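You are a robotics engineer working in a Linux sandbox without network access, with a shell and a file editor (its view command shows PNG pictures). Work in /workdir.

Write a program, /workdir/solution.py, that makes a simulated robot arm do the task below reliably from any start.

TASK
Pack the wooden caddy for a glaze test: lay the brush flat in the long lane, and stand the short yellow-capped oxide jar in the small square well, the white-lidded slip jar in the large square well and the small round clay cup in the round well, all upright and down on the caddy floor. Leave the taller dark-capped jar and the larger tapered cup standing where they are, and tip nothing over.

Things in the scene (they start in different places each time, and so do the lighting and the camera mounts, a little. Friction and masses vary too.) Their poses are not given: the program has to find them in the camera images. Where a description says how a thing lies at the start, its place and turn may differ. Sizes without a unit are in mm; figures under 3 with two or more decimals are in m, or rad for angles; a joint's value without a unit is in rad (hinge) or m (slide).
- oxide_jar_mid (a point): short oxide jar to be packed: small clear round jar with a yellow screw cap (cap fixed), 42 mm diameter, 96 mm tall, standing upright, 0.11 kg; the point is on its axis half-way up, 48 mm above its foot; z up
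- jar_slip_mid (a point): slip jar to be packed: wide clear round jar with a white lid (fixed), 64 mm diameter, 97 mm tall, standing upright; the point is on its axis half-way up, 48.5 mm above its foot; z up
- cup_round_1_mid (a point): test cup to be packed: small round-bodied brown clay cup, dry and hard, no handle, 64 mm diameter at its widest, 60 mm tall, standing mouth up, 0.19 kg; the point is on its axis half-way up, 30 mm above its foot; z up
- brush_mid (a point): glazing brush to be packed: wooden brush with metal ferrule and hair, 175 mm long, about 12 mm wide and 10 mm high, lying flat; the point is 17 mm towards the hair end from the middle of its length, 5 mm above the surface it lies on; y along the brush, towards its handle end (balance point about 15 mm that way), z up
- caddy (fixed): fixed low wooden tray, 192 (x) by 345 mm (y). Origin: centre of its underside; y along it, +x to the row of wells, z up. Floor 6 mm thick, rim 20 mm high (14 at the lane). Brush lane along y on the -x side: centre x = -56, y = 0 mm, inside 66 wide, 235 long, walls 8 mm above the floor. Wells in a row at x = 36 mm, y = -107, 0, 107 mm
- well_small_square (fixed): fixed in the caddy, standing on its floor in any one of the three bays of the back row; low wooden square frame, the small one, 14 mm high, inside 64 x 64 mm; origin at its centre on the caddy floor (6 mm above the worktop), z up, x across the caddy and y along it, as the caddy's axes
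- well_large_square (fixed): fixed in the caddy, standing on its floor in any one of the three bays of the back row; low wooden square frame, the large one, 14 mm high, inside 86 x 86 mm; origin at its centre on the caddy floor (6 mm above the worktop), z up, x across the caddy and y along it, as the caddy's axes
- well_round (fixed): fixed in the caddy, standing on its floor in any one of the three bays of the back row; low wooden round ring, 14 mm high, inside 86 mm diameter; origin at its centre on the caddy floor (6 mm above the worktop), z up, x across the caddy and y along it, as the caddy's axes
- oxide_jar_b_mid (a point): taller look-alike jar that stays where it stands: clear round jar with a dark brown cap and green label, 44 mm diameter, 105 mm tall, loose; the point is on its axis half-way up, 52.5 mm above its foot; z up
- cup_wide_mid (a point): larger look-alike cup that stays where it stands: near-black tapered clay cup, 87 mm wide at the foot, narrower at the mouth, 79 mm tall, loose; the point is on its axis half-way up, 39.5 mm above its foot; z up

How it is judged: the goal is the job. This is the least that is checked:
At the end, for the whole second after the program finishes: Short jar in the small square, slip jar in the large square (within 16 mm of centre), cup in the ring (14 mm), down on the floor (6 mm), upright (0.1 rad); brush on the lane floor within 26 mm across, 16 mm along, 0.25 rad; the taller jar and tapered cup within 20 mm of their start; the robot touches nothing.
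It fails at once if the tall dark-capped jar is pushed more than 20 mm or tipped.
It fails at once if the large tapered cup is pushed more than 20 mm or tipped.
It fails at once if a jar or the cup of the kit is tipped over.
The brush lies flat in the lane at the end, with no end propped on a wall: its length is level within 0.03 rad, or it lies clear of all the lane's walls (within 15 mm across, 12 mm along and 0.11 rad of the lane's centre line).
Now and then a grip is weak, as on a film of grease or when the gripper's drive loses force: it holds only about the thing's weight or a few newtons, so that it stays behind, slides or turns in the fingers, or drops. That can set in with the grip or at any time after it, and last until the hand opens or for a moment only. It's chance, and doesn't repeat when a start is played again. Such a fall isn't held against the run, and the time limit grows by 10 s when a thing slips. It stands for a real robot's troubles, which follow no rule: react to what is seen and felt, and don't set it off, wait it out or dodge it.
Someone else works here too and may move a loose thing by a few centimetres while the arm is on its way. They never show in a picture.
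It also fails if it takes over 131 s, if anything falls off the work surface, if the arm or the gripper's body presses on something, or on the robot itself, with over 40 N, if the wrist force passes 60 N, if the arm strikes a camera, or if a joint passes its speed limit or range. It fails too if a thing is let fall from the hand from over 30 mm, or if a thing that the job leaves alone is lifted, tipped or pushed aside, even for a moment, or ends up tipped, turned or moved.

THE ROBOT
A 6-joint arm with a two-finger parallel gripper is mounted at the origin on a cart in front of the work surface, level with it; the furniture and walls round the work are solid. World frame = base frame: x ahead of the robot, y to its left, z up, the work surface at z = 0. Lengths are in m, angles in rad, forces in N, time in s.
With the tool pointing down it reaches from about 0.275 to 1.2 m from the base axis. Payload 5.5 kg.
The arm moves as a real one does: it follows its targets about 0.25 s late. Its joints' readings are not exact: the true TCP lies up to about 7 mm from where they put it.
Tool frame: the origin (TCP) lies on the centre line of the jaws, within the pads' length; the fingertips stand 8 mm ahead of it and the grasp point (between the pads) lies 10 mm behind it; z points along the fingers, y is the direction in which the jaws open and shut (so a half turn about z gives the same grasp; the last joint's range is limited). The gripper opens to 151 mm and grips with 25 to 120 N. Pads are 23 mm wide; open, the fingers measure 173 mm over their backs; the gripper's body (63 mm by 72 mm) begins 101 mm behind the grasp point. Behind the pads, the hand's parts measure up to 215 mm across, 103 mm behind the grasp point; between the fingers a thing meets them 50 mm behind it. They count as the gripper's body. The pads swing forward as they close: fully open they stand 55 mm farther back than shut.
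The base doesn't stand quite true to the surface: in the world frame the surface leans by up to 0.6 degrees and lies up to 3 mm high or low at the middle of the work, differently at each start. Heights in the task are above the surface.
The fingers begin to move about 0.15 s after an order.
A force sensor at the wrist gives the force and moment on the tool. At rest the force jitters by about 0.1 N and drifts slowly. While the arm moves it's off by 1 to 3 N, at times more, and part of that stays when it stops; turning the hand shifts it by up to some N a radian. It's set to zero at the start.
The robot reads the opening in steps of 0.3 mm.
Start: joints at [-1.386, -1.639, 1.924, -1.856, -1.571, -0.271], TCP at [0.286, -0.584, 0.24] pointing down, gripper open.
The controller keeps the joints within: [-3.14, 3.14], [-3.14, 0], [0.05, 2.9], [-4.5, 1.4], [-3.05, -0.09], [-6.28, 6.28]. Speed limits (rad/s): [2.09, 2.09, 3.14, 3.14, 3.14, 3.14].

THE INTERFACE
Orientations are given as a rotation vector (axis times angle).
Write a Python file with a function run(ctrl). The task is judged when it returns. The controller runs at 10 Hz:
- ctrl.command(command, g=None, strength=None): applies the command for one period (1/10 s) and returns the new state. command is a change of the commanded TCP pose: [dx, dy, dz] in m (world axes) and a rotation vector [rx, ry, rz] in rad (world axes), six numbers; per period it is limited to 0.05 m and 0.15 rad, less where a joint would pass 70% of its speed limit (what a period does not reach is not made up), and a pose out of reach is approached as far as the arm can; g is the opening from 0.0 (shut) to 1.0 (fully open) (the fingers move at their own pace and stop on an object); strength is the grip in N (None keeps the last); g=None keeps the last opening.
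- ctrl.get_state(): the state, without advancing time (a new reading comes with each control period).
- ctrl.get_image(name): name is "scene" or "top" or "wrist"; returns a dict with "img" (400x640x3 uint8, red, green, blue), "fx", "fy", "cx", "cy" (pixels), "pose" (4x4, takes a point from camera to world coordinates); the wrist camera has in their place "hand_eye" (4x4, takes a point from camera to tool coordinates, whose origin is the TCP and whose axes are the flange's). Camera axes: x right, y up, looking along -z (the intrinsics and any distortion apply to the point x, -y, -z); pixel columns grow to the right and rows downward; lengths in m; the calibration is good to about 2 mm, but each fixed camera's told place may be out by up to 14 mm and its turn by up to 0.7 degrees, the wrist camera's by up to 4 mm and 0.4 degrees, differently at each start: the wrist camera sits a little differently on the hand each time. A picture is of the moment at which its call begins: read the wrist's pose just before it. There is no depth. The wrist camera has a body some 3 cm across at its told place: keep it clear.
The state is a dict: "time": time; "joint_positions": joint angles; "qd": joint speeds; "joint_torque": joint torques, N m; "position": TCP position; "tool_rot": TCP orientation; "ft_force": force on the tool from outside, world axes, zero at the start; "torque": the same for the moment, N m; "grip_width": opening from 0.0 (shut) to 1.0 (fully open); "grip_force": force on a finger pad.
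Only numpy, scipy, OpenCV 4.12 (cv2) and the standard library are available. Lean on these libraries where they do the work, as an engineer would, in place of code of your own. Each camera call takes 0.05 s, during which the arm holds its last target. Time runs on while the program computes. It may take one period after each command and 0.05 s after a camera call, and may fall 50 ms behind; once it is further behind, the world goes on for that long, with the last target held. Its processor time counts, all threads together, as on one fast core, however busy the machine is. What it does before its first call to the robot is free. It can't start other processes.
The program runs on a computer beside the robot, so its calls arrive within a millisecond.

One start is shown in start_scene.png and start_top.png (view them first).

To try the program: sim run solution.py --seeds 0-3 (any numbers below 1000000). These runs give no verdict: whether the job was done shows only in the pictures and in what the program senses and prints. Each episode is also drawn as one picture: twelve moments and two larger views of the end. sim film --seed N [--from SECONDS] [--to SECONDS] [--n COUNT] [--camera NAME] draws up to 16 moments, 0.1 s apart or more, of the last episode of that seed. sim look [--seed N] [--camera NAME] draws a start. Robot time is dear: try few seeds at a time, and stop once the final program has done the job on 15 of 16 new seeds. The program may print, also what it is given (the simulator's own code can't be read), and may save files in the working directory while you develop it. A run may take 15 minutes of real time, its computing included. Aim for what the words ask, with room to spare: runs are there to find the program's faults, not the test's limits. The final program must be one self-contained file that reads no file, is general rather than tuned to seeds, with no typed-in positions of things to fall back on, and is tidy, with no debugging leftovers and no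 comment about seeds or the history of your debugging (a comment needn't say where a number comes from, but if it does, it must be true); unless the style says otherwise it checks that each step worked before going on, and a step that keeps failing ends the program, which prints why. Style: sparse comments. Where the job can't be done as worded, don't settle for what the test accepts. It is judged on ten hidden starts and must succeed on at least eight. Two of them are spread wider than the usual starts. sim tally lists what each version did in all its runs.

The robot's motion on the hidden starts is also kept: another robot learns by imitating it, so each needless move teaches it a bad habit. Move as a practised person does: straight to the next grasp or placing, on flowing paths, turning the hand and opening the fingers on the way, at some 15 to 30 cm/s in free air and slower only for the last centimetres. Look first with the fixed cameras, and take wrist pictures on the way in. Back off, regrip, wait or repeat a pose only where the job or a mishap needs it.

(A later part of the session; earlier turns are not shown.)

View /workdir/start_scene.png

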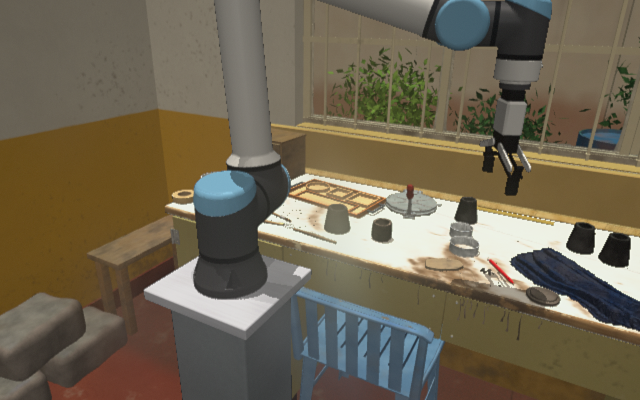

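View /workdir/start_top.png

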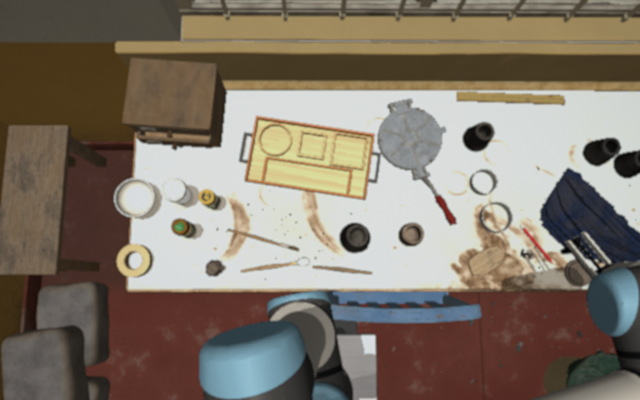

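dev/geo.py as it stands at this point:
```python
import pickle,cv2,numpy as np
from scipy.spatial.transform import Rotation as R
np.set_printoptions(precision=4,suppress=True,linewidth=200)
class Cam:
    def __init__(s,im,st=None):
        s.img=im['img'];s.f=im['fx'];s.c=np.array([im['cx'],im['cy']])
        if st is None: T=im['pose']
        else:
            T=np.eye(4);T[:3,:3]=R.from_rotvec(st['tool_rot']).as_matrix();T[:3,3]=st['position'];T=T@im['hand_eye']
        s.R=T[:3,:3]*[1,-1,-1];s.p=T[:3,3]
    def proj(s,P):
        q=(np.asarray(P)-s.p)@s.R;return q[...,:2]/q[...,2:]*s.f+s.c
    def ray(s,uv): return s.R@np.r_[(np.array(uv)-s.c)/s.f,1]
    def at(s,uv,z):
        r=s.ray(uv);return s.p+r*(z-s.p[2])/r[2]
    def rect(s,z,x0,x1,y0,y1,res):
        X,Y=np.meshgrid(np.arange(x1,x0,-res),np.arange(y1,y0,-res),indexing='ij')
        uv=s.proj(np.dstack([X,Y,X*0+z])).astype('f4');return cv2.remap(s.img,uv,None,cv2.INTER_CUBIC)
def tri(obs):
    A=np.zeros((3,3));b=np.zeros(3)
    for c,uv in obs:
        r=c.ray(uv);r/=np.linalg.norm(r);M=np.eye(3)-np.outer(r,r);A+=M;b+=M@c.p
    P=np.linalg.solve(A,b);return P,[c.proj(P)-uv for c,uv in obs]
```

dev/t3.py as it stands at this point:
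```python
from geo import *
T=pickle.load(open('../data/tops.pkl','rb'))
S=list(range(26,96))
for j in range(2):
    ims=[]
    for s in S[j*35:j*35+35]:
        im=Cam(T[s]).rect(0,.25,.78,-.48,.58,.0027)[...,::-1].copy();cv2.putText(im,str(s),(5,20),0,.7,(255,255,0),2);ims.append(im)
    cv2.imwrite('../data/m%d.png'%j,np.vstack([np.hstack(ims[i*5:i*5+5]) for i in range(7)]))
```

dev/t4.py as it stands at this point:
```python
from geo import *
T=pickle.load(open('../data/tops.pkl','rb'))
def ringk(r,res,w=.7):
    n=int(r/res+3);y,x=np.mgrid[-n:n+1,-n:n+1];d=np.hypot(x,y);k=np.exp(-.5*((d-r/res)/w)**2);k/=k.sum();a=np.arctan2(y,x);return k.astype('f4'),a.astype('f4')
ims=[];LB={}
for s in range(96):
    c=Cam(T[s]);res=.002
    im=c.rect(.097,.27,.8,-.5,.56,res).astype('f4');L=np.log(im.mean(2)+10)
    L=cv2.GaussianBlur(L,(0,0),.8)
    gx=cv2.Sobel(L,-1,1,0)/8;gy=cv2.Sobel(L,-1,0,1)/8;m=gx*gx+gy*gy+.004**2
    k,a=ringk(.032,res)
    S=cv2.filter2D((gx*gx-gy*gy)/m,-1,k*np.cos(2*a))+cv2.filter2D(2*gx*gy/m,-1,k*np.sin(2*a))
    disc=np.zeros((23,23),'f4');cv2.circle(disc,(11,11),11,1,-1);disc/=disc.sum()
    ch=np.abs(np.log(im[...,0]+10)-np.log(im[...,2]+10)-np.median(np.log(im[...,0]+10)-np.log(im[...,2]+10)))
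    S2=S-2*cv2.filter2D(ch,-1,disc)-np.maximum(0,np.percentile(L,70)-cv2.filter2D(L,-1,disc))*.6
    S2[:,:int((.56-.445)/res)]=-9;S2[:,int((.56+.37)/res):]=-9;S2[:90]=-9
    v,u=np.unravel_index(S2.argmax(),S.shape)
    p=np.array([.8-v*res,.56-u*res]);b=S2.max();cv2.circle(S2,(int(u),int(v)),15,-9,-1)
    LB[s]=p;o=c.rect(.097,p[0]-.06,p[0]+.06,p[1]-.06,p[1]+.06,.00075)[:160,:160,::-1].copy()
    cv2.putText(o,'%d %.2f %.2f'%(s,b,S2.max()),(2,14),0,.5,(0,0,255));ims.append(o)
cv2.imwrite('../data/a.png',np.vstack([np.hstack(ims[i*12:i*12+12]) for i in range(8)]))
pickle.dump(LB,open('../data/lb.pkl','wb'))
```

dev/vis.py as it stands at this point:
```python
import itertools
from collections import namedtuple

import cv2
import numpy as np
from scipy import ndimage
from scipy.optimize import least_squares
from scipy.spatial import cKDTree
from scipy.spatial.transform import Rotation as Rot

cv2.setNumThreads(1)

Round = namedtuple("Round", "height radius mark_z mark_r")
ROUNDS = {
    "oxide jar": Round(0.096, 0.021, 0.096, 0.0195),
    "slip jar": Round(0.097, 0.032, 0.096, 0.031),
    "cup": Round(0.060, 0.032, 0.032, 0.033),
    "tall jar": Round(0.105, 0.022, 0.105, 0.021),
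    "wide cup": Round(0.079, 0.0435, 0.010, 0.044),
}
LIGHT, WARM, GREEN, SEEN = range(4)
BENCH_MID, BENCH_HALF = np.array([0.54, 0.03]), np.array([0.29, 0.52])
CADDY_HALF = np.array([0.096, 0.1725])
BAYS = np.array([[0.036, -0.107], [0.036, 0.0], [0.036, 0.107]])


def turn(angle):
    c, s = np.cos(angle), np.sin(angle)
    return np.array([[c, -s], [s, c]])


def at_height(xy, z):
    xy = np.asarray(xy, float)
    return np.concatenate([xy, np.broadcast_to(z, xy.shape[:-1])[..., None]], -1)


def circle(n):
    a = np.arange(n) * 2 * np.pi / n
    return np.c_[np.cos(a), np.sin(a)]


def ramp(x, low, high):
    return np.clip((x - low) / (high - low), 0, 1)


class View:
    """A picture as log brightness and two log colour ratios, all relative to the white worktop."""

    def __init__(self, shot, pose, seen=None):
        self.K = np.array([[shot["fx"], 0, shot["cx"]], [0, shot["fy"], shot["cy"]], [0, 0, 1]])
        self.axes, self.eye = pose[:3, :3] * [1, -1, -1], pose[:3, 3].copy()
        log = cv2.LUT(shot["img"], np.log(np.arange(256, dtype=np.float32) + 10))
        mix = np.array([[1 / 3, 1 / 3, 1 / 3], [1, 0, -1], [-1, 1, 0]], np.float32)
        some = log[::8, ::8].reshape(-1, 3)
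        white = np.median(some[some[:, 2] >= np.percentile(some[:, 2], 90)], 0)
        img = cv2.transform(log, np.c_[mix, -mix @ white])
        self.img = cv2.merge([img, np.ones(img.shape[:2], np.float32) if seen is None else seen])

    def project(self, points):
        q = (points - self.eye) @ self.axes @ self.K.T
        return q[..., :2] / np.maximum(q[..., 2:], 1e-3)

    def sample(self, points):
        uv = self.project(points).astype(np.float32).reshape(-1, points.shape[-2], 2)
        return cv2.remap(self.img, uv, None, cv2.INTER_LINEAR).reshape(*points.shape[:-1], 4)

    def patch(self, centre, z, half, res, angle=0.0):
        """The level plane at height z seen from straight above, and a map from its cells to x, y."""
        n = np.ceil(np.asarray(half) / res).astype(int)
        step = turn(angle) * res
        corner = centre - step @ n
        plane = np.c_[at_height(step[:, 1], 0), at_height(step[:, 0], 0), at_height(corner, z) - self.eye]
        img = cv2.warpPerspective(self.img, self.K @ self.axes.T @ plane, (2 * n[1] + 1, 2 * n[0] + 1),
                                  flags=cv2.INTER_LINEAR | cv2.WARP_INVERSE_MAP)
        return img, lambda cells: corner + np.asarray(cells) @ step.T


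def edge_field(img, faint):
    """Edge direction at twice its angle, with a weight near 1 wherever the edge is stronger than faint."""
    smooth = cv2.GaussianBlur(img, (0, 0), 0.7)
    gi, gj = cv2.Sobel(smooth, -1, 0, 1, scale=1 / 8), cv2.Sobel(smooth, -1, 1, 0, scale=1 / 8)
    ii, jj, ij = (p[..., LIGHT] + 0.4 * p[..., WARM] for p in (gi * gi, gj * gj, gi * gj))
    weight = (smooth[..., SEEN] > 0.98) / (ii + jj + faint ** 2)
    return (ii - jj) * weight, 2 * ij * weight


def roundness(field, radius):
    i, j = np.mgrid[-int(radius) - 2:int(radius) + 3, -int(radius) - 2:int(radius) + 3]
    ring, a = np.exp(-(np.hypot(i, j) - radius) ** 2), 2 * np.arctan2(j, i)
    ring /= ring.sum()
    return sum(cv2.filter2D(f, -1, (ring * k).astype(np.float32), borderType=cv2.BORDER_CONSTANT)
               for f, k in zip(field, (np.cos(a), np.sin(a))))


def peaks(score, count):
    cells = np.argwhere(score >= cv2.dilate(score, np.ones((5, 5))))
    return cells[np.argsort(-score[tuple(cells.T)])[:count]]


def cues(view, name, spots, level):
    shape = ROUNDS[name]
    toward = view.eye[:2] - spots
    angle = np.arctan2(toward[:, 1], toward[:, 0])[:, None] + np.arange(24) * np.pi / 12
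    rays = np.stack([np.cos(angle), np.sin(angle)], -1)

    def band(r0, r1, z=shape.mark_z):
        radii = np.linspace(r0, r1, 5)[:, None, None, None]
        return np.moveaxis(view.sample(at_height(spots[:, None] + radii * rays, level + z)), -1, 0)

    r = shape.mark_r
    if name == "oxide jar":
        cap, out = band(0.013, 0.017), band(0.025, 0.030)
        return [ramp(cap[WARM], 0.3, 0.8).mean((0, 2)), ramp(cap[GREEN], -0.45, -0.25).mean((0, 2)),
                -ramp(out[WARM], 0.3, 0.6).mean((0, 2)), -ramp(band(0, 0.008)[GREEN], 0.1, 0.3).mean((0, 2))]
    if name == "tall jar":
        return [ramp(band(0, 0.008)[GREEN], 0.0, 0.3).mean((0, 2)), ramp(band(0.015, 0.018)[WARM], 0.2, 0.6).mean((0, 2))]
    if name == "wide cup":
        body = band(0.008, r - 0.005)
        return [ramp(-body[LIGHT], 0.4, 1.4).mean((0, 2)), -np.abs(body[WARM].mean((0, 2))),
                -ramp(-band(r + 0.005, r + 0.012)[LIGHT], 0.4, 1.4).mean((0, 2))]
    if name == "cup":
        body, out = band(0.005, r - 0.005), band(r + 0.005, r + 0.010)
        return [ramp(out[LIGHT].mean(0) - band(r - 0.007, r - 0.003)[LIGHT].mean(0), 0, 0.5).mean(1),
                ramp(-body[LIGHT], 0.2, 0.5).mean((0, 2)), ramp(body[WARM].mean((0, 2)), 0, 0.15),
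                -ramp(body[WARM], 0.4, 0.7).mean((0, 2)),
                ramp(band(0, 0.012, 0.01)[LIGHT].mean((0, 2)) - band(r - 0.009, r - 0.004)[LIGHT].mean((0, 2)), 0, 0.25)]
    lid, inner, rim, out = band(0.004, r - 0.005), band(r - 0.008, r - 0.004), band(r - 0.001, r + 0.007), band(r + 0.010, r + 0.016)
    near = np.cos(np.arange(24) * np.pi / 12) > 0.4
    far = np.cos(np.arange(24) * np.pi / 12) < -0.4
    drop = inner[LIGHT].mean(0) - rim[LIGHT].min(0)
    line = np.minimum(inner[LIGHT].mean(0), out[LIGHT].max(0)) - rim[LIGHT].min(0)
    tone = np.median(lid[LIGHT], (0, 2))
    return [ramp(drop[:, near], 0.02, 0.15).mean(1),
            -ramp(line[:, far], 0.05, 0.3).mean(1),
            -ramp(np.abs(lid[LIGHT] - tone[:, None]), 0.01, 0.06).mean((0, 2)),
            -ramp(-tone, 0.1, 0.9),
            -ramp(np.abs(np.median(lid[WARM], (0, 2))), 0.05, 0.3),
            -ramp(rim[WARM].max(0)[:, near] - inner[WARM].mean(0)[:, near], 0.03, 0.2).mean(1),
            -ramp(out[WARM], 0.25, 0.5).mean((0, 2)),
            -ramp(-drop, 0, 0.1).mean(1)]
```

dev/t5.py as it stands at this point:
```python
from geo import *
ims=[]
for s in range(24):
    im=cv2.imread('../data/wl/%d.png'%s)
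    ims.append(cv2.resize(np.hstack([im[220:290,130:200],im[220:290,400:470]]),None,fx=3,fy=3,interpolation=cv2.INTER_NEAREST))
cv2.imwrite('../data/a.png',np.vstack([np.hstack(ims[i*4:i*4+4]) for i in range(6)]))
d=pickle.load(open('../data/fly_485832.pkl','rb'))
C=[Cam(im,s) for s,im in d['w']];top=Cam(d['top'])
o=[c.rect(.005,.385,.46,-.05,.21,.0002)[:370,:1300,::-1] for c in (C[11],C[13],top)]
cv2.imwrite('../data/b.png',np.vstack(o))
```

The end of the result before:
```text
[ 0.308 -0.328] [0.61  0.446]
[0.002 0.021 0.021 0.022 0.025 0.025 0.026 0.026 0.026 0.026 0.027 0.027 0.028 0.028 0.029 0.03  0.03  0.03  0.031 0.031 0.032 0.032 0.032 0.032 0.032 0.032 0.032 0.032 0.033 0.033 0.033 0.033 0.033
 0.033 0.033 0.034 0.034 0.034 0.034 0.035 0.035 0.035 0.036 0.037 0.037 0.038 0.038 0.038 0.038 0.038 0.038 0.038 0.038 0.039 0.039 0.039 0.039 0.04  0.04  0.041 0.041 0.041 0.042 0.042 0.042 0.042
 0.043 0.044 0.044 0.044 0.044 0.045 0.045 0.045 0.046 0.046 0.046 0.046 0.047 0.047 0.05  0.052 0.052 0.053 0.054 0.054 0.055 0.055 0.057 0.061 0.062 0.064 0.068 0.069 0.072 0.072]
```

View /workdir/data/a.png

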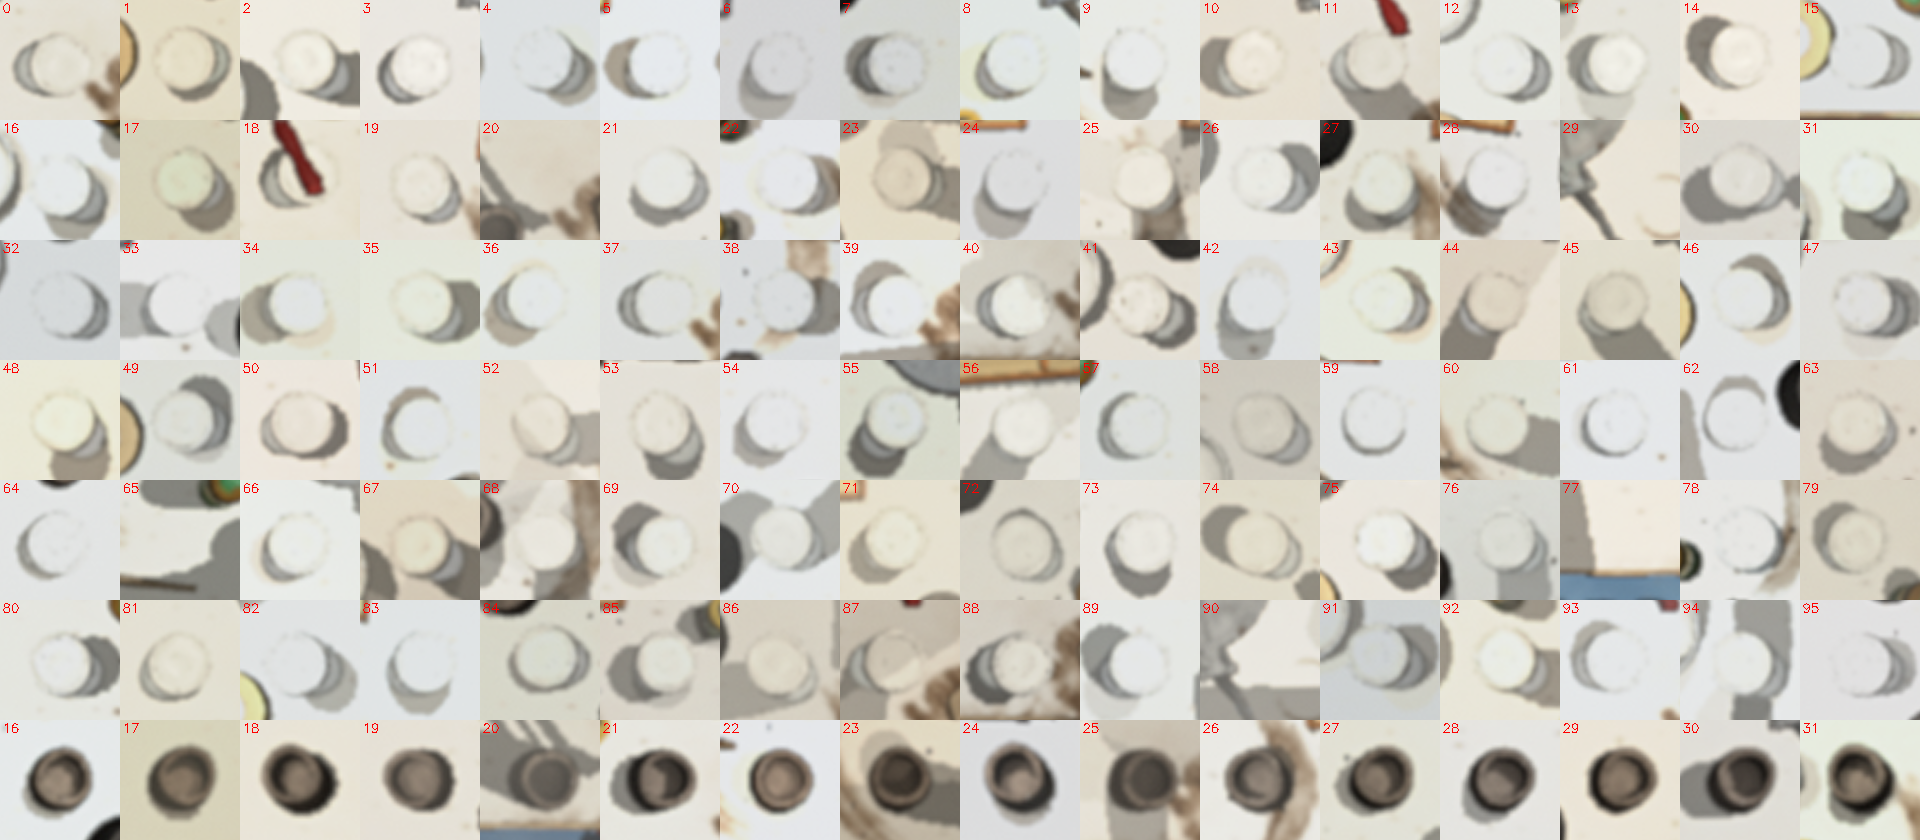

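```bash
cd /workdir/dev; cat > fit.py <<'E'
from geo import pickle,Cam
from vis import *
from scipy.optimize import minimize
from scipy.special import logsumexp
T=pickle.load(open('../data/tops.pkl','rb'));LB=pickle.load(open('../data/lb.pkl','rb'))
for s,(u,v) in {29:(112,114),65:(313,153),77:(53,125),90:(261,113)}.items():
    c=Cam(T[s]);LB['slip jar',s]=c.at(c.proj([.78-v*.0027,.58-u*.0027,0]),.096)[:2]
LB['slip jar',20]=Cam(T[20]).at((178.7,265.3),.096)[:2]
pickle.dump(LB,open('../data/lb2.pkl','wb'))
def feats(view,name,spots,level=0):
    shape=ROUNDS[name];r=shape.mark_r
    toward = view.eye[:2] - spots
    angle = np.arctan2(toward[:, 1], toward[:, 0])[:, None] + np.arange(24) * np.pi / 12
    rays = np.stack([np.cos(angle), np.sin(angle)], -1)
    def band(r0, r1, z=shape.mark_z):
        radii = np.linspace(r0, r1, 5)[:, None, None, None]
        return np.moveaxis(view.sample(at_height(spots[:, None] + radii * rays, level + z)), -1, 0)
    near = np.cos(np.arange(24) * np.pi / 12) > 0.4
    f=cues(view,name,spots,level)
    if name=='slip jar':
        e=band(r-.004,r+.004)[LIGHT]
        f.append(ramp(e[1]-e[3],0,.05).mean(1))
        f.append(ramp(e[1]-e[3],0,.1)[:,near].mean(1))
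        o=band(r+.009,r+.025)[LIGHT]
        f.append(-ramp(np.ptp(o,axis=0),.03,.2)[:,~near].mean(1))
        f.append(-ramp(e[0]-e[1],0,.05).mean(1))
        ft=band(.025,.036,.003)[LIGHT]
        f.append(ramp(ft[4]-ft[:3].min(0),0,.1)[:,near].mean(1))
        f.append(-ramp(np.minimum(e[0],o[:3].max(0))-np.minimum(e[2:].min(0),o[0]),.2,.6)[:,~near].mean(1))
        f.append(-ramp(e[0]-band(r,r+.008)[LIGHT].min(0),.5,.9).mean(1))
    else:
        t=band(.015,.031,.06)[LIGHT]
        f.append(ramp(t[2]-t[0],0,.15).mean(1))
        f.append(ramp(t[2]-t[4],0,.15)[:,near].mean(1))
        e=band(r-.004,r+.004)[LIGHT]
        f.append(ramp(e[3]-e[1],0,.15).mean(1))
        f.append(-ramp(-e[0],1.6,2.2).mean(1))
        f.append(ramp(-e[0],.3,.7).mean(1))
        f.append(-ramp(band(r+.005,r+.012)[WARM],.25,.5).mean((0,2)))
    return f
def train(D,l2=.002):
    def L(w):
        t=0;g=np.zeros_like(w)
        for F,y in D:
            z=F@w;a=logsumexp(z);b=logsumexp(z[y]);t+=a-b;g+=np.exp(z-a)@F-np.exp(z[y]-b)@F[y]
        return t/len(D)+l2*w@w/10,g/len(D)+l2*w/5
    return minimize(L,np.ones(D[0][0].shape[1]),jac=True,method='L-BFGS-B').x
for name in ('slip jar','cup'):
    sh=ROUNDS[name];D=[];PP=[]
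    for s in range(96):
        v=View(T[s],T[s]['pose']);res=.002
        img,xy=v.patch(BENCH_MID,sh.mark_z,BENCH_HALF,res)
        S=roundness(edge_field(img,.01 if name=='slip jar' else .03),sh.mark_r/res);c=peaks(S,150);P=xy(c)
        F=np.array([S[tuple(c.T)]]+feats(v,name,P,0)).T;d=np.linalg.norm(P-LB[name,s],axis=1);y=d<.008
        if not y.any(): print('none',s,d.min());continue
        k=y|(d>.02);D.append((F[k],y[k]));PP.append((s,P[k]))
    w=train(D);print(name,w.round(1))
    m=[((F@w)[y].max()-(F@w)[~y].max(),(F@w)[y].max(),s,P[~y][(F@w)[~y].argmax()].round(2)) for (F,y),(s,P) in zip(D,PP)]
    for r in sorted(m,key=lambda r:r[0])[:10]:print(r)
    print('median',np.median([r[0] for r in m]),np.median([r[1] for r in m]),'rank',max(y.argmax() for F,y in D))
E
python3 fit.py
```

```text
none 3 0.008485281374238578
none 18 0.010206151455923821
none 22 0.011661903789690582
none 57 0.008000000000000007
none 61 0.00824621125123533
none 62 0.00824621125123533
none 77 0.009042888698189177
slip jar [ 9.3  1.9 -0.7  4.1  4.   2.5  4.2  3.9 10.3 -0.1  0.3  8.7 -2.6  6.1  0.2 12.2]
(np.float64(-2.583104263508529), np.float64(1.7959323564091876), 29, array([0.44, 0.06]))
(np.float64(-1.4715961502936965), np.float64(2.021175861795842), 65, array([ 0.73, -0.25]))
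(np.float64(-0.8010859091718645), np.float64(5.963766981227526), 90, array([ 0.58, -0.31]))
(np.float64(-0.08275617318508388), np.float64(3.533097752307503), 20, array([ 0.73, -0.25]))
(np.float64(0.27724318459130615), np.float64(5.577290584006173), 55, array([0.5 , 0.48]))
(np.float64(0.35642640943106585), np.float64(5.664877715403771), 68, array([ 0.53, -0.48]))
(np.float64(0.5161201237094266), np.float64(5.0791655689029405), 92, array([ 0.56, -0.43]))
(np.float64(0.6002206172889775), np.float64(4.807743917036252), 28, array([ 0.56, -0.43]))
(np.float64(0.6724959984845427), np.float64(6.922415560000141), 63, array([ 0.56, -0.43]))
(np.float64(0.7516814683737474), np.float64(4.431915327451121), 87, array([0.51, 0.48]))
median 5.625806971755753 10.045857542059842 rank 54
cup [5.7 4.3 1.  2.8 0.7 0.9 0.9 2.8 5.3 3.  0.5 1. ]
(np.float64(2.787598664380109), np.float64(17.074929989715095), 20, array([ 0.52, -0.09]))
(np.float64(3.324468451928258), np.float64(19.069273367683557), 71, array([ 0.71, -0.45]))
(np.float64(3.8735250673335884), np.float64(21.610713949066174), 67, array([ 0.7 , -0.45]))
(np.float64(4.107006134924628), np.float64(20.676105337684028), 77, array([ 0.7 , -0.45]))
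(np.float64(4.110903953187687), np.float64(20.84630715844601), 50, array([ 0.7 , -0.45]))
(np.float64(4.371888465692489), np.float64(20.234079103763108), 90, array([ 0.7 , -0.45]))
(np.float64(4.47763776064566), np.float64(22.93634853175429), 22, array([ 0.7 , -0.45]))
(np.float64(4.578601983055648), np.float64(20.896072991012453), 87, array([ 0.7 , -0.45]))
(np.float64(4.749674802028078), np.float64(23.110278650150118), 8, array([ 0.7 , -0.45]))
(np.float64(4.75674354961243), np.float64(23.21581617698689), 51, array([ 0.7 , -0.45]))
median 6.332154517388279 22.99563839975564 rank 2
```

```bash
cd /workdir/dev; python3 - <<'E'
import re
s=open('vis.py').read()
a=s.index('def edge_field');b=s.index('def peaks')
s=s[:a]+'''def roundness(img, mix, faint, radius):
    """How well the edges round each cell form a circle whose inside is higher in the mixed channel."""
    smooth = cv2.GaussianBlur(img, (0, 0), 0.7)
    level = smooth[..., LIGHT] * mix[0] + smooth[..., WARM] * mix[1]
    slope = -(cv2.Sobel(level, -1, 0, 1) + 1j * cv2.Sobel(level, -1, 1, 0)) / 8
    size = np.abs(slope) + 1e-9
    weight, way = (smooth[..., SEEN] > 0.98) * size / (size + faint), slope / size
    i, j = np.mgrid[-int(radius) - 2:int(radius) + 3, -int(radius) - 2:int(radius) + 3]
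    ring, outward = np.exp(-(np.hypot(i, j) - radius) ** 2), np.exp(1j * np.arctan2(j, i))
    return sum(cv2.filter2D(part(weight * way ** k), -1, part(ring * outward ** k) / ring.sum(),
                            borderType=cv2.BORDER_CONSTANT) for k in (1, 2) for part in (np.real, np.imag)) / 2


'''+s[b:]
s=s.replace('0.096, 0.031)','0.096, 0.0305)')
open('vis.py','w').write(s)
s=open('fit.py').read()
s=s.replace("roundness(edge_field(img,.01 if name=='slip jar' else .03),sh.mark_r/res);c=peaks(S,150)","roundness(img,(1,0) if name=='slip jar' else (-1,0),.006 if name=='slip jar' else .03,sh.mark_r/res);c=peaks(S,40)").replace("y=d<.008","y=d<.013")
open('fit.py','w').write(s)
E
python3 fit.py
```

```text
none 4 0.09178235124467009
none 6 0.15861904047118683
none 8 0.14709180806557526
none 12 0.06264183905346325
none 18 0.12196005226404151
none 24 0.11627553482998905
none 44 0.06942621983083913
none 45 0.13724430771438212
none 47 0.10787029248129439
none 52 0.1184229707446997
none 54 0.10662082348209474
none 61 0.12127654348636425
none 90 0.06403819979078426
none 95 0.10682696288858923
slip jar [ 3.4  4.4  0.  -0.7  6.3  2.6  5.7  5.1  2.9  0.6  5.4  8.   1.9  5.   1.4  8.3]
(np.float64(-0.778009738423842), np.float64(3.491395716544317), 65, array([ 0.64, -0.47]))
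(np.float64(0.1406489399810118), np.float64(8.033530390112674), 68, array([ 0.64, -0.47]))
(np.float64(0.6931227543242962), np.float64(6.792005242129504), 20, array([0.45, 0.25]))
(np.float64(0.7119879752991487), np.float64(8.90729999982879), 2, array([ 0.55, -0.43]))
(np.float64(0.9496721661938317), np.float64(7.5686508280514), 92, array([0.51, 0.47]))
(np.float64(1.5790109024313566), np.float64(8.832939816852324), 77, array([0.37, 0.  ]))
(np.float64(1.5884328183530982), np.float64(9.74657921346791), 70, array([ 0.6 , -0.28]))
(np.float64(1.65208926626637), np.float64(8.725093953175861), 56, array([ 0.67, -0.18]))
(np.float64(2.0842732701388478), np.float64(6.782065736860975), 28, array([0.44, 0.38]))
(np.float64(2.263234039427024), np.float64(11.577585822958374), 50, array([ 0.56, -0.43]))
median 5.9633269698008196 11.83984910992378 rank 39
cup [5.5 4.6 0.8 3.1 0.9 1.  1.1 2.9 5.5 3.5 0.5 1.1]
(np.float64(2.6490769692059004), np.float64(18.83005393021591), 71, array([ 0.71, -0.45]))
(np.float64(3.1247277957724435), np.float64(17.85665272642616), 20, array([ 0.52, -0.09]))
(np.float64(3.6698497367930187), np.float64(21.725582953819554), 67, array([ 0.7 , -0.45]))
(np.float64(3.740522808717298), np.float64(20.64407329133543), 77, array([ 0.7 , -0.45]))
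(np.float64(3.924036226768699), np.float64(21.06300067068156), 50, array([ 0.7 , -0.45]))
(np.float64(4.0088275052230316), np.float64(20.19966347511958), 90, array([ 0.7 , -0.45]))
(np.float64(4.051917583894774), np.float64(22.973468053246823), 22, array([ 0.7 , -0.45]))
(np.float64(4.500375432396428), np.float64(23.404325086056605), 51, array([ 0.7 , -0.45]))
(np.float64(4.5058465870300495), np.float64(23.300905111313842), 8, array([ 0.7 , -0.45]))
(np.float64(4.548174157522578), np.float64(20.94407320885696), 23, array([0.59, 0.21]))
median 6.218076409031704 23.167807732840373 rank 0
```

```bash
cd /workdir/dev; cat > t8.py <<'E'
from geo import *
T=pickle.load(open('../data/tops.pkl','rb'));LB=pickle.load(open('../data/lb2.pkl','rb'))
ims=[]
for s in (4,6,8,12,24,44,45,52,61,90,95,20,65,29,68,2,92,28):
    p=LB['slip jar',s]
    o=Cam(T[s]).rect(.096,p[0]-.055,p[0]+.055,p[1]-.055,p[1]+.055,.00035)[:312,:312,::-1].astype(float)
    m=np.median(o[120:190,120:190],(0,1));o=np.clip((o-m)*4+170,0,255).astype('u1').copy()
    cv2.circle(o,(157,157),int(30.5/.35),(255,0,0));cv2.putText(o,str(s),(2,18),0,.7,(0,0,255),2);ims.append(o)
cv2.imwrite('../data/a.png',np.vstack([np.hstack(ims[i*6:i*6+6]) for i in range(3)]))
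E
python3 t8.py
```

View /workdir/data/a.png

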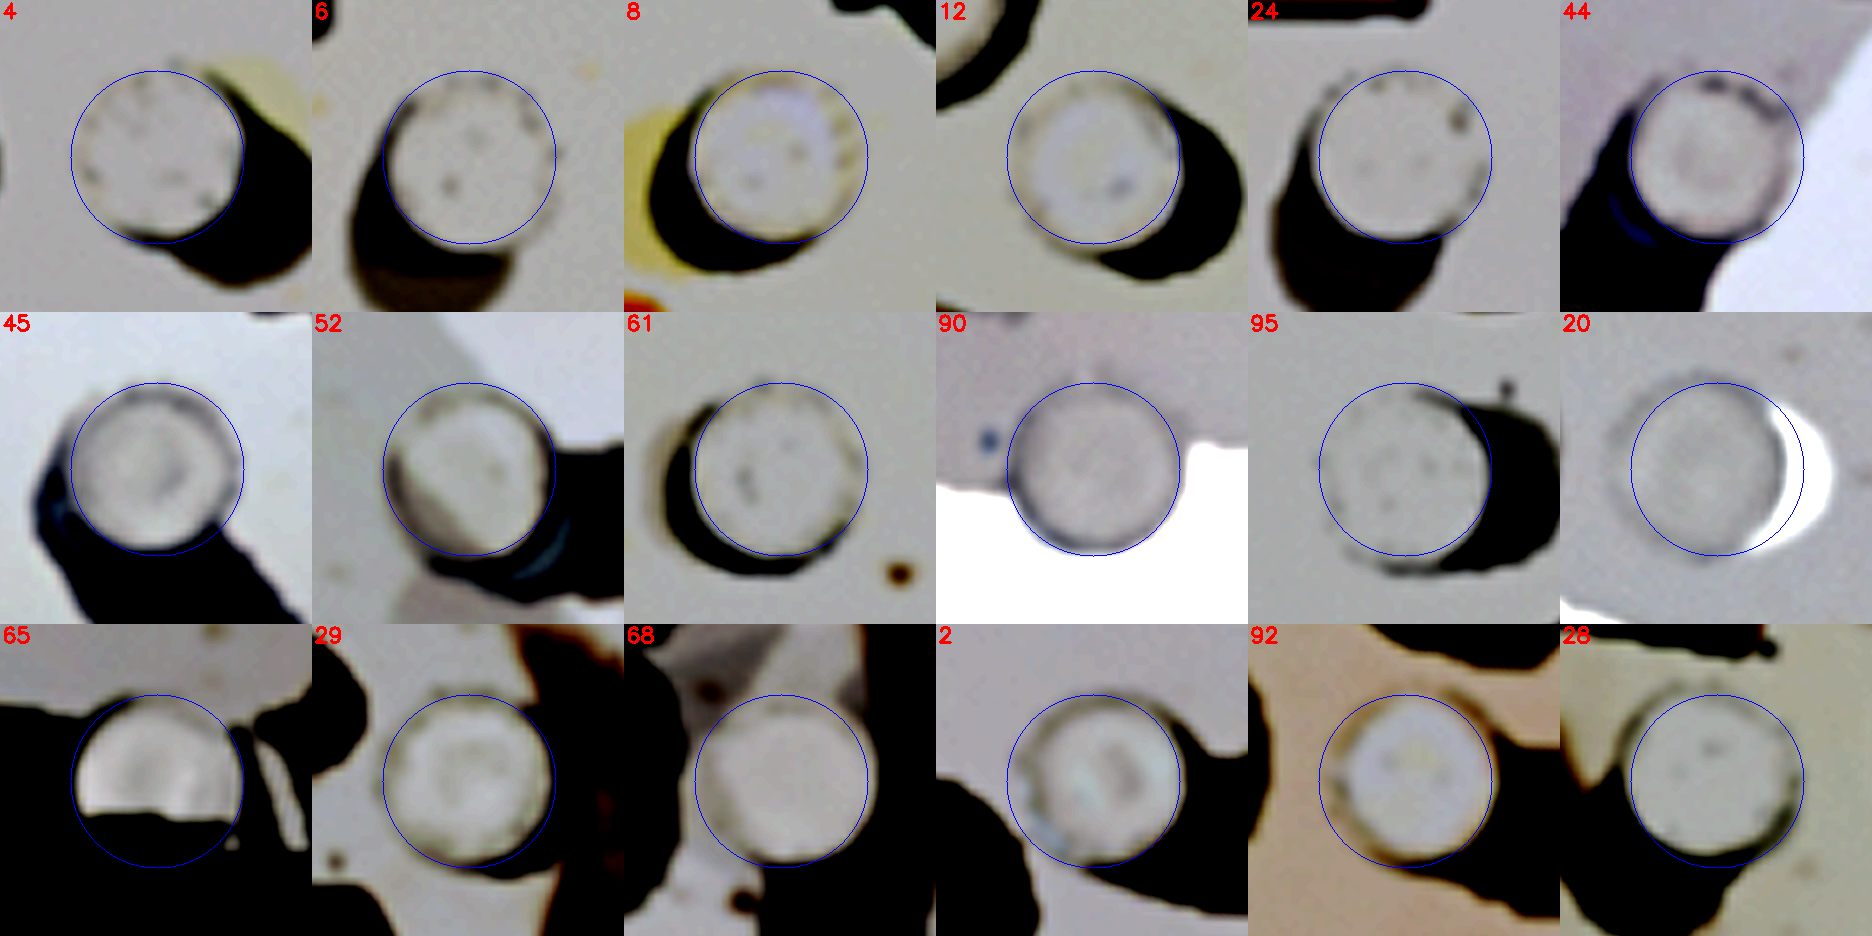

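```bash
cd /workdir/dev; cat > t9.py <<'E'
from geo import pickle,Cam
from vis import *
T=pickle.load(open('../data/tops.pkl','rb'));LB=pickle.load(open('../data/lb2.pkl','rb'))
V=[View(T[s],T[s]['pose']).patch(BENCH_MID,.096,BENCH_HALF,.002) for s in range(96)]
def rd(img,faint,radius,dil,pw):
    level=cv2.GaussianBlur(img[...,0],(0,0),.7)
    slope = -(cv2.Sobel(level, -1, 0, 1) + 1j * cv2.Sobel(level, -1, 1, 0)) / 8
    size = np.abs(slope) + 1e-9
    weight, way = (size / (cv2.dilate(size,np.ones((dil,dil))) + faint))**pw, slope / size
    i, j = np.mgrid[-int(radius) - 2:int(radius) + 3, -int(radius) - 2:int(radius) + 3]
    ring, outward = np.exp(-(np.hypot(i, j) - radius) ** 2), np.exp(1j * np.arctan2(j, i))
    return [sum(cv2.filter2D(part(weight * way ** k), -1, part(ring * outward ** k) / ring.sum(),borderType=cv2.BORDER_CONSTANT) for part in (np.real, np.imag)) for k in (1,2,4)]
for faint in (.002,.006):
 for r in (.029,.0305,.032):
  for dil,pw in ((1,1),(3,1),(5,1),(3,2)):
    M=[rd(img,faint,r/.002,dil,pw) for img,xy in V];o=[]
    for w in ((0,1,0),(.3,1,0),(0,1,1),(.3,1,1),(.6,1,1)):
        rk=[]
        for s in range(96):
            S=sum(a*b for a,b in zip(w,M[s]));d=np.linalg.norm(V[s][1](peaks(S,100))-LB['slip jar',s],axis=1)
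            rk.append(np.argmax(d<.01) if d.min()<.01 else 100)
        o.append('%d/%d/%d/%d'%(np.median(rk),*np.sort(rk)[[-10,-3,-1]]))
    print(faint,r,dil,pw,o)
E
python3 t9.py
```

```text
0.002 0.029 1 1 ['10/20/31/100', '5/13/100/100', '9/16/100/100', '7/12/34/100', '4/10/22/100']
0.002 0.029 3 1 ['7/16/54/100', '4/9/15/100', '7/12/29/100', '5/7/12/100', '3/6/12/100']
0.002 0.029 5 1 ['7/14/32/100', '3/9/12/100', '7/11/16/100', '5/7/10/100', '3/7/9/100']
0.002 0.029 3 2 ['8/15/29/85', '4/10/11/63', '7/11/14/100', '4/7/9/100', '3/7/10/12']
0.002 0.0305 1 1 ['11/18/32/100', '9/16/32/100', '9/20/27/100', '8/14/21/100', '7/16/40/100']
0.002 0.0305 3 1 ['8/14/29/57', '7/14/26/63', '7/17/25/100', '6/11/18/100', '6/14/20/100']
0.002 0.0305 5 1 ['7/16/44/100', '7/14/27/100', '7/18/100/100', '6/12/23/100', '7/12/30/100']
0.002 0.0305 3 2 ['8/17/54/100', '7/16/38/100', '7/14/100/100', '6/11/16/100', '6/12/33/100']
0.002 0.032 1 1 ['14/22/35/100', '12/25/42/100', '10/20/100/100', '11/17/26/100', '11/18/28/100']
0.002 0.032 3 1 ['9/23/100/100', '10/20/47/100', '9/18/100/100', '9/17/25/100', '10/17/27/34']
0.002 0.032 5 1 ['9/24/100/100', '10/22/39/100', '8/18/34/100', '9/16/22/52', '10/18/28/62']
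0.002 0.032 3 2 ['11/22/100/100', '11/23/33/100', '10/18/27/100', '9/17/23/40', '10/18/23/44']
0.006 0.029 1 1 ['13/23/100/100', '7/14/30/100', '10/17/100/100', '8/12/32/100', '5/11/31/100']
0.006 0.029 3 1 ['8/19/100/100', '4/10/16/100', '8/13/16/100', '5/8/12/100', '3/7/14/15']
0.006 0.029 5 1 ['8/18/100/100', '4/10/14/100', '8/12/16/100', '5/8/10/100', '3/7/9/14']
0.006 0.029 3 2 ['11/19/26/100', '5/10/18/59', '9/14/17/100', '5/8/12/100', '4/8/11/100']
0.006 0.0305 1 1 ['15/22/36/100', '11/20/43/100', '11/17/32/100', '9/15/33/100', '9/17/100/100']
0.006 0.0305 3 1 ['10/18/35/78', '8/17/29/100', '8/17/32/100', '6/13/24/100', '7/15/47/100']
0.006 0.0305 5 1 ['9/19/52/100', '8/17/35/100', '8/21/100/100', '6/14/58/100', '7/15/82/100']
0.006 0.0305 3 2 ['13/24/56/100', '10/21/70/100', '9/17/63/100', '7/16/21/100', '7/15/35/100']
0.006 0.032 1 1 ['18/24/38/100', '15/28/50/100', '12/21/100/100', '12/19/27/100', '11/20/37/100']
0.006 0.032 3 1 ['13/25/100/100', '13/24/59/100', '10/20/27/100', '10/18/26/100', '12/19/27/43']
0.006 0.032 5 1 ['13/25/100/100', '12/23/39/100', '10/18/28/100', '10/17/22/57', '11/18/27/85']
0.006 0.032 3 2 ['18/27/100/100', '15/31/41/100', '13/21/31/100', '12/18/24/100', '12/19/28/97']
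```

```bash
cd /workdir/dev; python3 - <<'E'
s=open('vis.py').read()
s=s.replace("size / (size + faint), slope","size / (cv2.dilate(size, np.ones((5, 5))) + faint), slope")
s=s.replace('''    return sum(cv2.filter2D(part(weight * way ** k), -1, part(ring * outward ** k) / ring.sum(),
                            borderType=cv2.BORDER_CONSTANT) for k in (1, 2) for part in (np.real, np.imag)) / 2''','''    score = 0
    for share in (0.25, 0.4, 0.35):
        kernel = ring * outward * share / ring.sum()
        for part in np.real, np.imag:
            score += cv2.filter2D(part(weight * way), -1, part(kernel), borderType=cv2.BORDER_CONSTANT)
        way, outward = way * way, outward * outward
    return score''')
s=s.replace('0.096, 0.0305)','0.096, 0.029)')
open('vis.py','w').write(s)
s=open('fit.py').read()
s=s.replace("peaks(S,40)","peaks(S,30)")
s=s.replace("    w=train(D);print(name,w.round(1))","""    w=train(D);print(name,w.round(1))
    act=list(range(len(w)))
    while len(act)>6:
        best=None
        for k in act[1:]:
            a=[i for i in act if i!=k];E=[(F[:,a],y) for F,y in D];ww=train(E);l=np.mean([logsumexp(F@ww)-logsumexp((F@ww)[y]) for F,y in E])
            if best is None or l<best[0]: best=(l,a,ww,sum(not y[(F@ww).argmax()] for F,y in E))
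        act=best[1];print(round(best[0],3),best[3],act,best[2].round(1))""")
open('fit.py','w').write(s)
E
python3 fit.py
```

```text
slip jar [ 6.   1.   2.5  1.5  6.  -0.2  5.2  3.7  2.3 -2.5  2.5  8.3 -2.6  4.3  1.9  7.7]
0.089 2 [0, 2, 3, 4, 5, 6, 7, 8, 9, 10, 11, 12, 13, 14, 15] [ 6.1  2.5  1.5  6.  -0.3  5.1  3.7  2.3 -2.5  3.2  8.2 -2.8  4.3  2.   7.7]
0.089 2 [0, 2, 3, 4, 5, 6, 7, 8, 9, 10, 11, 12, 13, 15] [ 5.9  3.   1.4  6.1 -0.3  5.1  3.8  2.3 -2.6  3.3  8.3 -2.5  4.4  8. ]
0.09 2 [0, 2, 3, 4, 6, 7, 8, 9, 10, 11, 12, 13, 15] [ 5.8  3.   1.3  6.1  5.1  3.5  2.3 -2.5  3.3  8.3 -2.5  4.4  8.1]
0.092 1 [0, 2, 4, 6, 7, 8, 9, 10, 11, 12, 13, 15] [ 6.2  3.3  6.6  4.9  3.4  3.  -2.2  3.2  8.3 -2.2  4.2  7.8]
0.096 1 [0, 2, 4, 6, 7, 8, 9, 10, 11, 13, 15] [ 6.7  2.8  6.5  4.8  3.4  2.9 -1.7  3.9  8.1  4.1  7.8]
0.099 3 [0, 2, 4, 6, 7, 8, 10, 11, 13, 15] [6.3 3.2 6.3 4.8 3.4 2.4 3.5 8.2 4.1 8.2]
0.1 1 [0, 2, 4, 6, 7, 10, 11, 13, 15] [6.4 3.3 7.4 4.9 3.1 3.9 7.9 4.  8.2]
0.104 2 [0, 2, 4, 6, 10, 11, 13, 15] [7.3 3.3 7.7 5.3 3.9 8.6 3.9 8.1]
0.125 3 [0, 4, 6, 10, 11, 13, 15] [5.4 7.4 4.6 3.6 9.4 4.7 9.2]
0.155 3 [0, 4, 10, 11, 13, 15] [9.  6.3 3.7 9.5 4.1 9.7]
(np.float64(-0.9747134973862766), np.float64(-1.5358175076182619), 90, array([ 0.3 , -0.07]))
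(np.float64(-0.0035991210729937606), np.float64(-0.4453696519771584), 65, array([ 0.64, -0.47]))
(np.float64(0.21173366347133937), np.float64(2.510909313179051), 68, array([ 0.64, -0.47]))
(np.float64(0.37594712419472875), np.float64(0.06868341324044813), 18, array([ 0.63, -0.47]))
(np.float64(0.8979241121863888), np.float64(1.1637805419728111), 20, array([ 0.64, -0.47]))
(np.float64(1.149668231961703), np.float64(0.7507544206509134), 29, array([ 0.72, -0.2 ]))
(np.float64(1.9170241360677576), np.float64(2.856943509016685), 88, array([ 0.42, -0.12]))
(np.float64(2.1658754506097804), np.float64(6.223153027271017), 94, array([0.71, 0.02]))
(np.float64(2.2601221636531124), np.float64(4.070576402138677), 38, array([ 0.44, -0.25]))
(np.float64(2.269866176469568), np.float64(3.1692895221558945), 50, array([ 0.35, -0.23]))
median 6.5018404116662705 6.857940821550797 rank 16
cup [5.2 4.6 1.  3.4 0.8 0.8 0.6 3.2 5.3 3.1 0.5 0.8]
0.008 0 [0, 1, 2, 3, 4, 6, 7, 8, 9, 10, 11] [5.2 4.7 0.9 3.3 0.9 0.2 3.6 5.3 3.  0.6 0.7]
0.008 0 [0, 1, 2, 3, 4, 6, 7, 8, 9, 11] [5.3 4.7 1.1 3.3 1.  0.3 3.7 5.3 2.9 0.7]
0.008 0 [0, 1, 2, 3, 4, 7, 8, 9, 11] [5.2 4.7 1.1 3.2 0.9 3.7 5.3 2.9 0.8]
0.008 0 [0, 1, 3, 4, 7, 8, 9, 11] [5.3 5.  3.2 1.  3.7 5.4 2.8 0.9]
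0.008 0 [0, 1, 3, 7, 8, 9, 11] [5.4 5.  3.2 3.8 5.4 2.8 0.9]
0.008 0 [0, 1, 3, 7, 8, 9] [5.4 5.1 3.1 3.8 5.5 2.8]
(np.float64(3.3471270798598027), np.float64(16.525369234966888), 20, array([0.52, 0.17]))
(np.float64(3.4899773185056553), np.float64(17.84244753375866), 71, array([ 0.71, -0.45]))
(np.float64(3.6000937700903677), np.float64(21.341683681085293), 8, array([ 0.71, -0.45]))
(np.float64(3.8273199233514283), np.float64(21.390670710508882), 51, array([ 0.7 , -0.45]))
(np.float64(3.8464044346634836), np.float64(20.33532900972164), 67, array([ 0.7 , -0.45]))
(np.float64(4.088259557078885), np.float64(19.01507602274229), 90, array([ 0.71, -0.45]))
(np.float64(4.3165869782810695), np.float64(19.789136641906367), 50, array([ 0.7 , -0.45]))
(np.float64(4.368043376090277), np.float64(19.355735048729493), 77, array([ 0.7 , -0.45]))
(np.float64(4.390025065373788), np.float64(21.65434645823819), 22, array([ 0.7 , -0.45]))
(np.float64(4.429316594446226), np.float64(19.551872442680843), 33, array([ 0.7 , -0.45]))
median 6.442167792612639 21.633439430878305 rank 1
```

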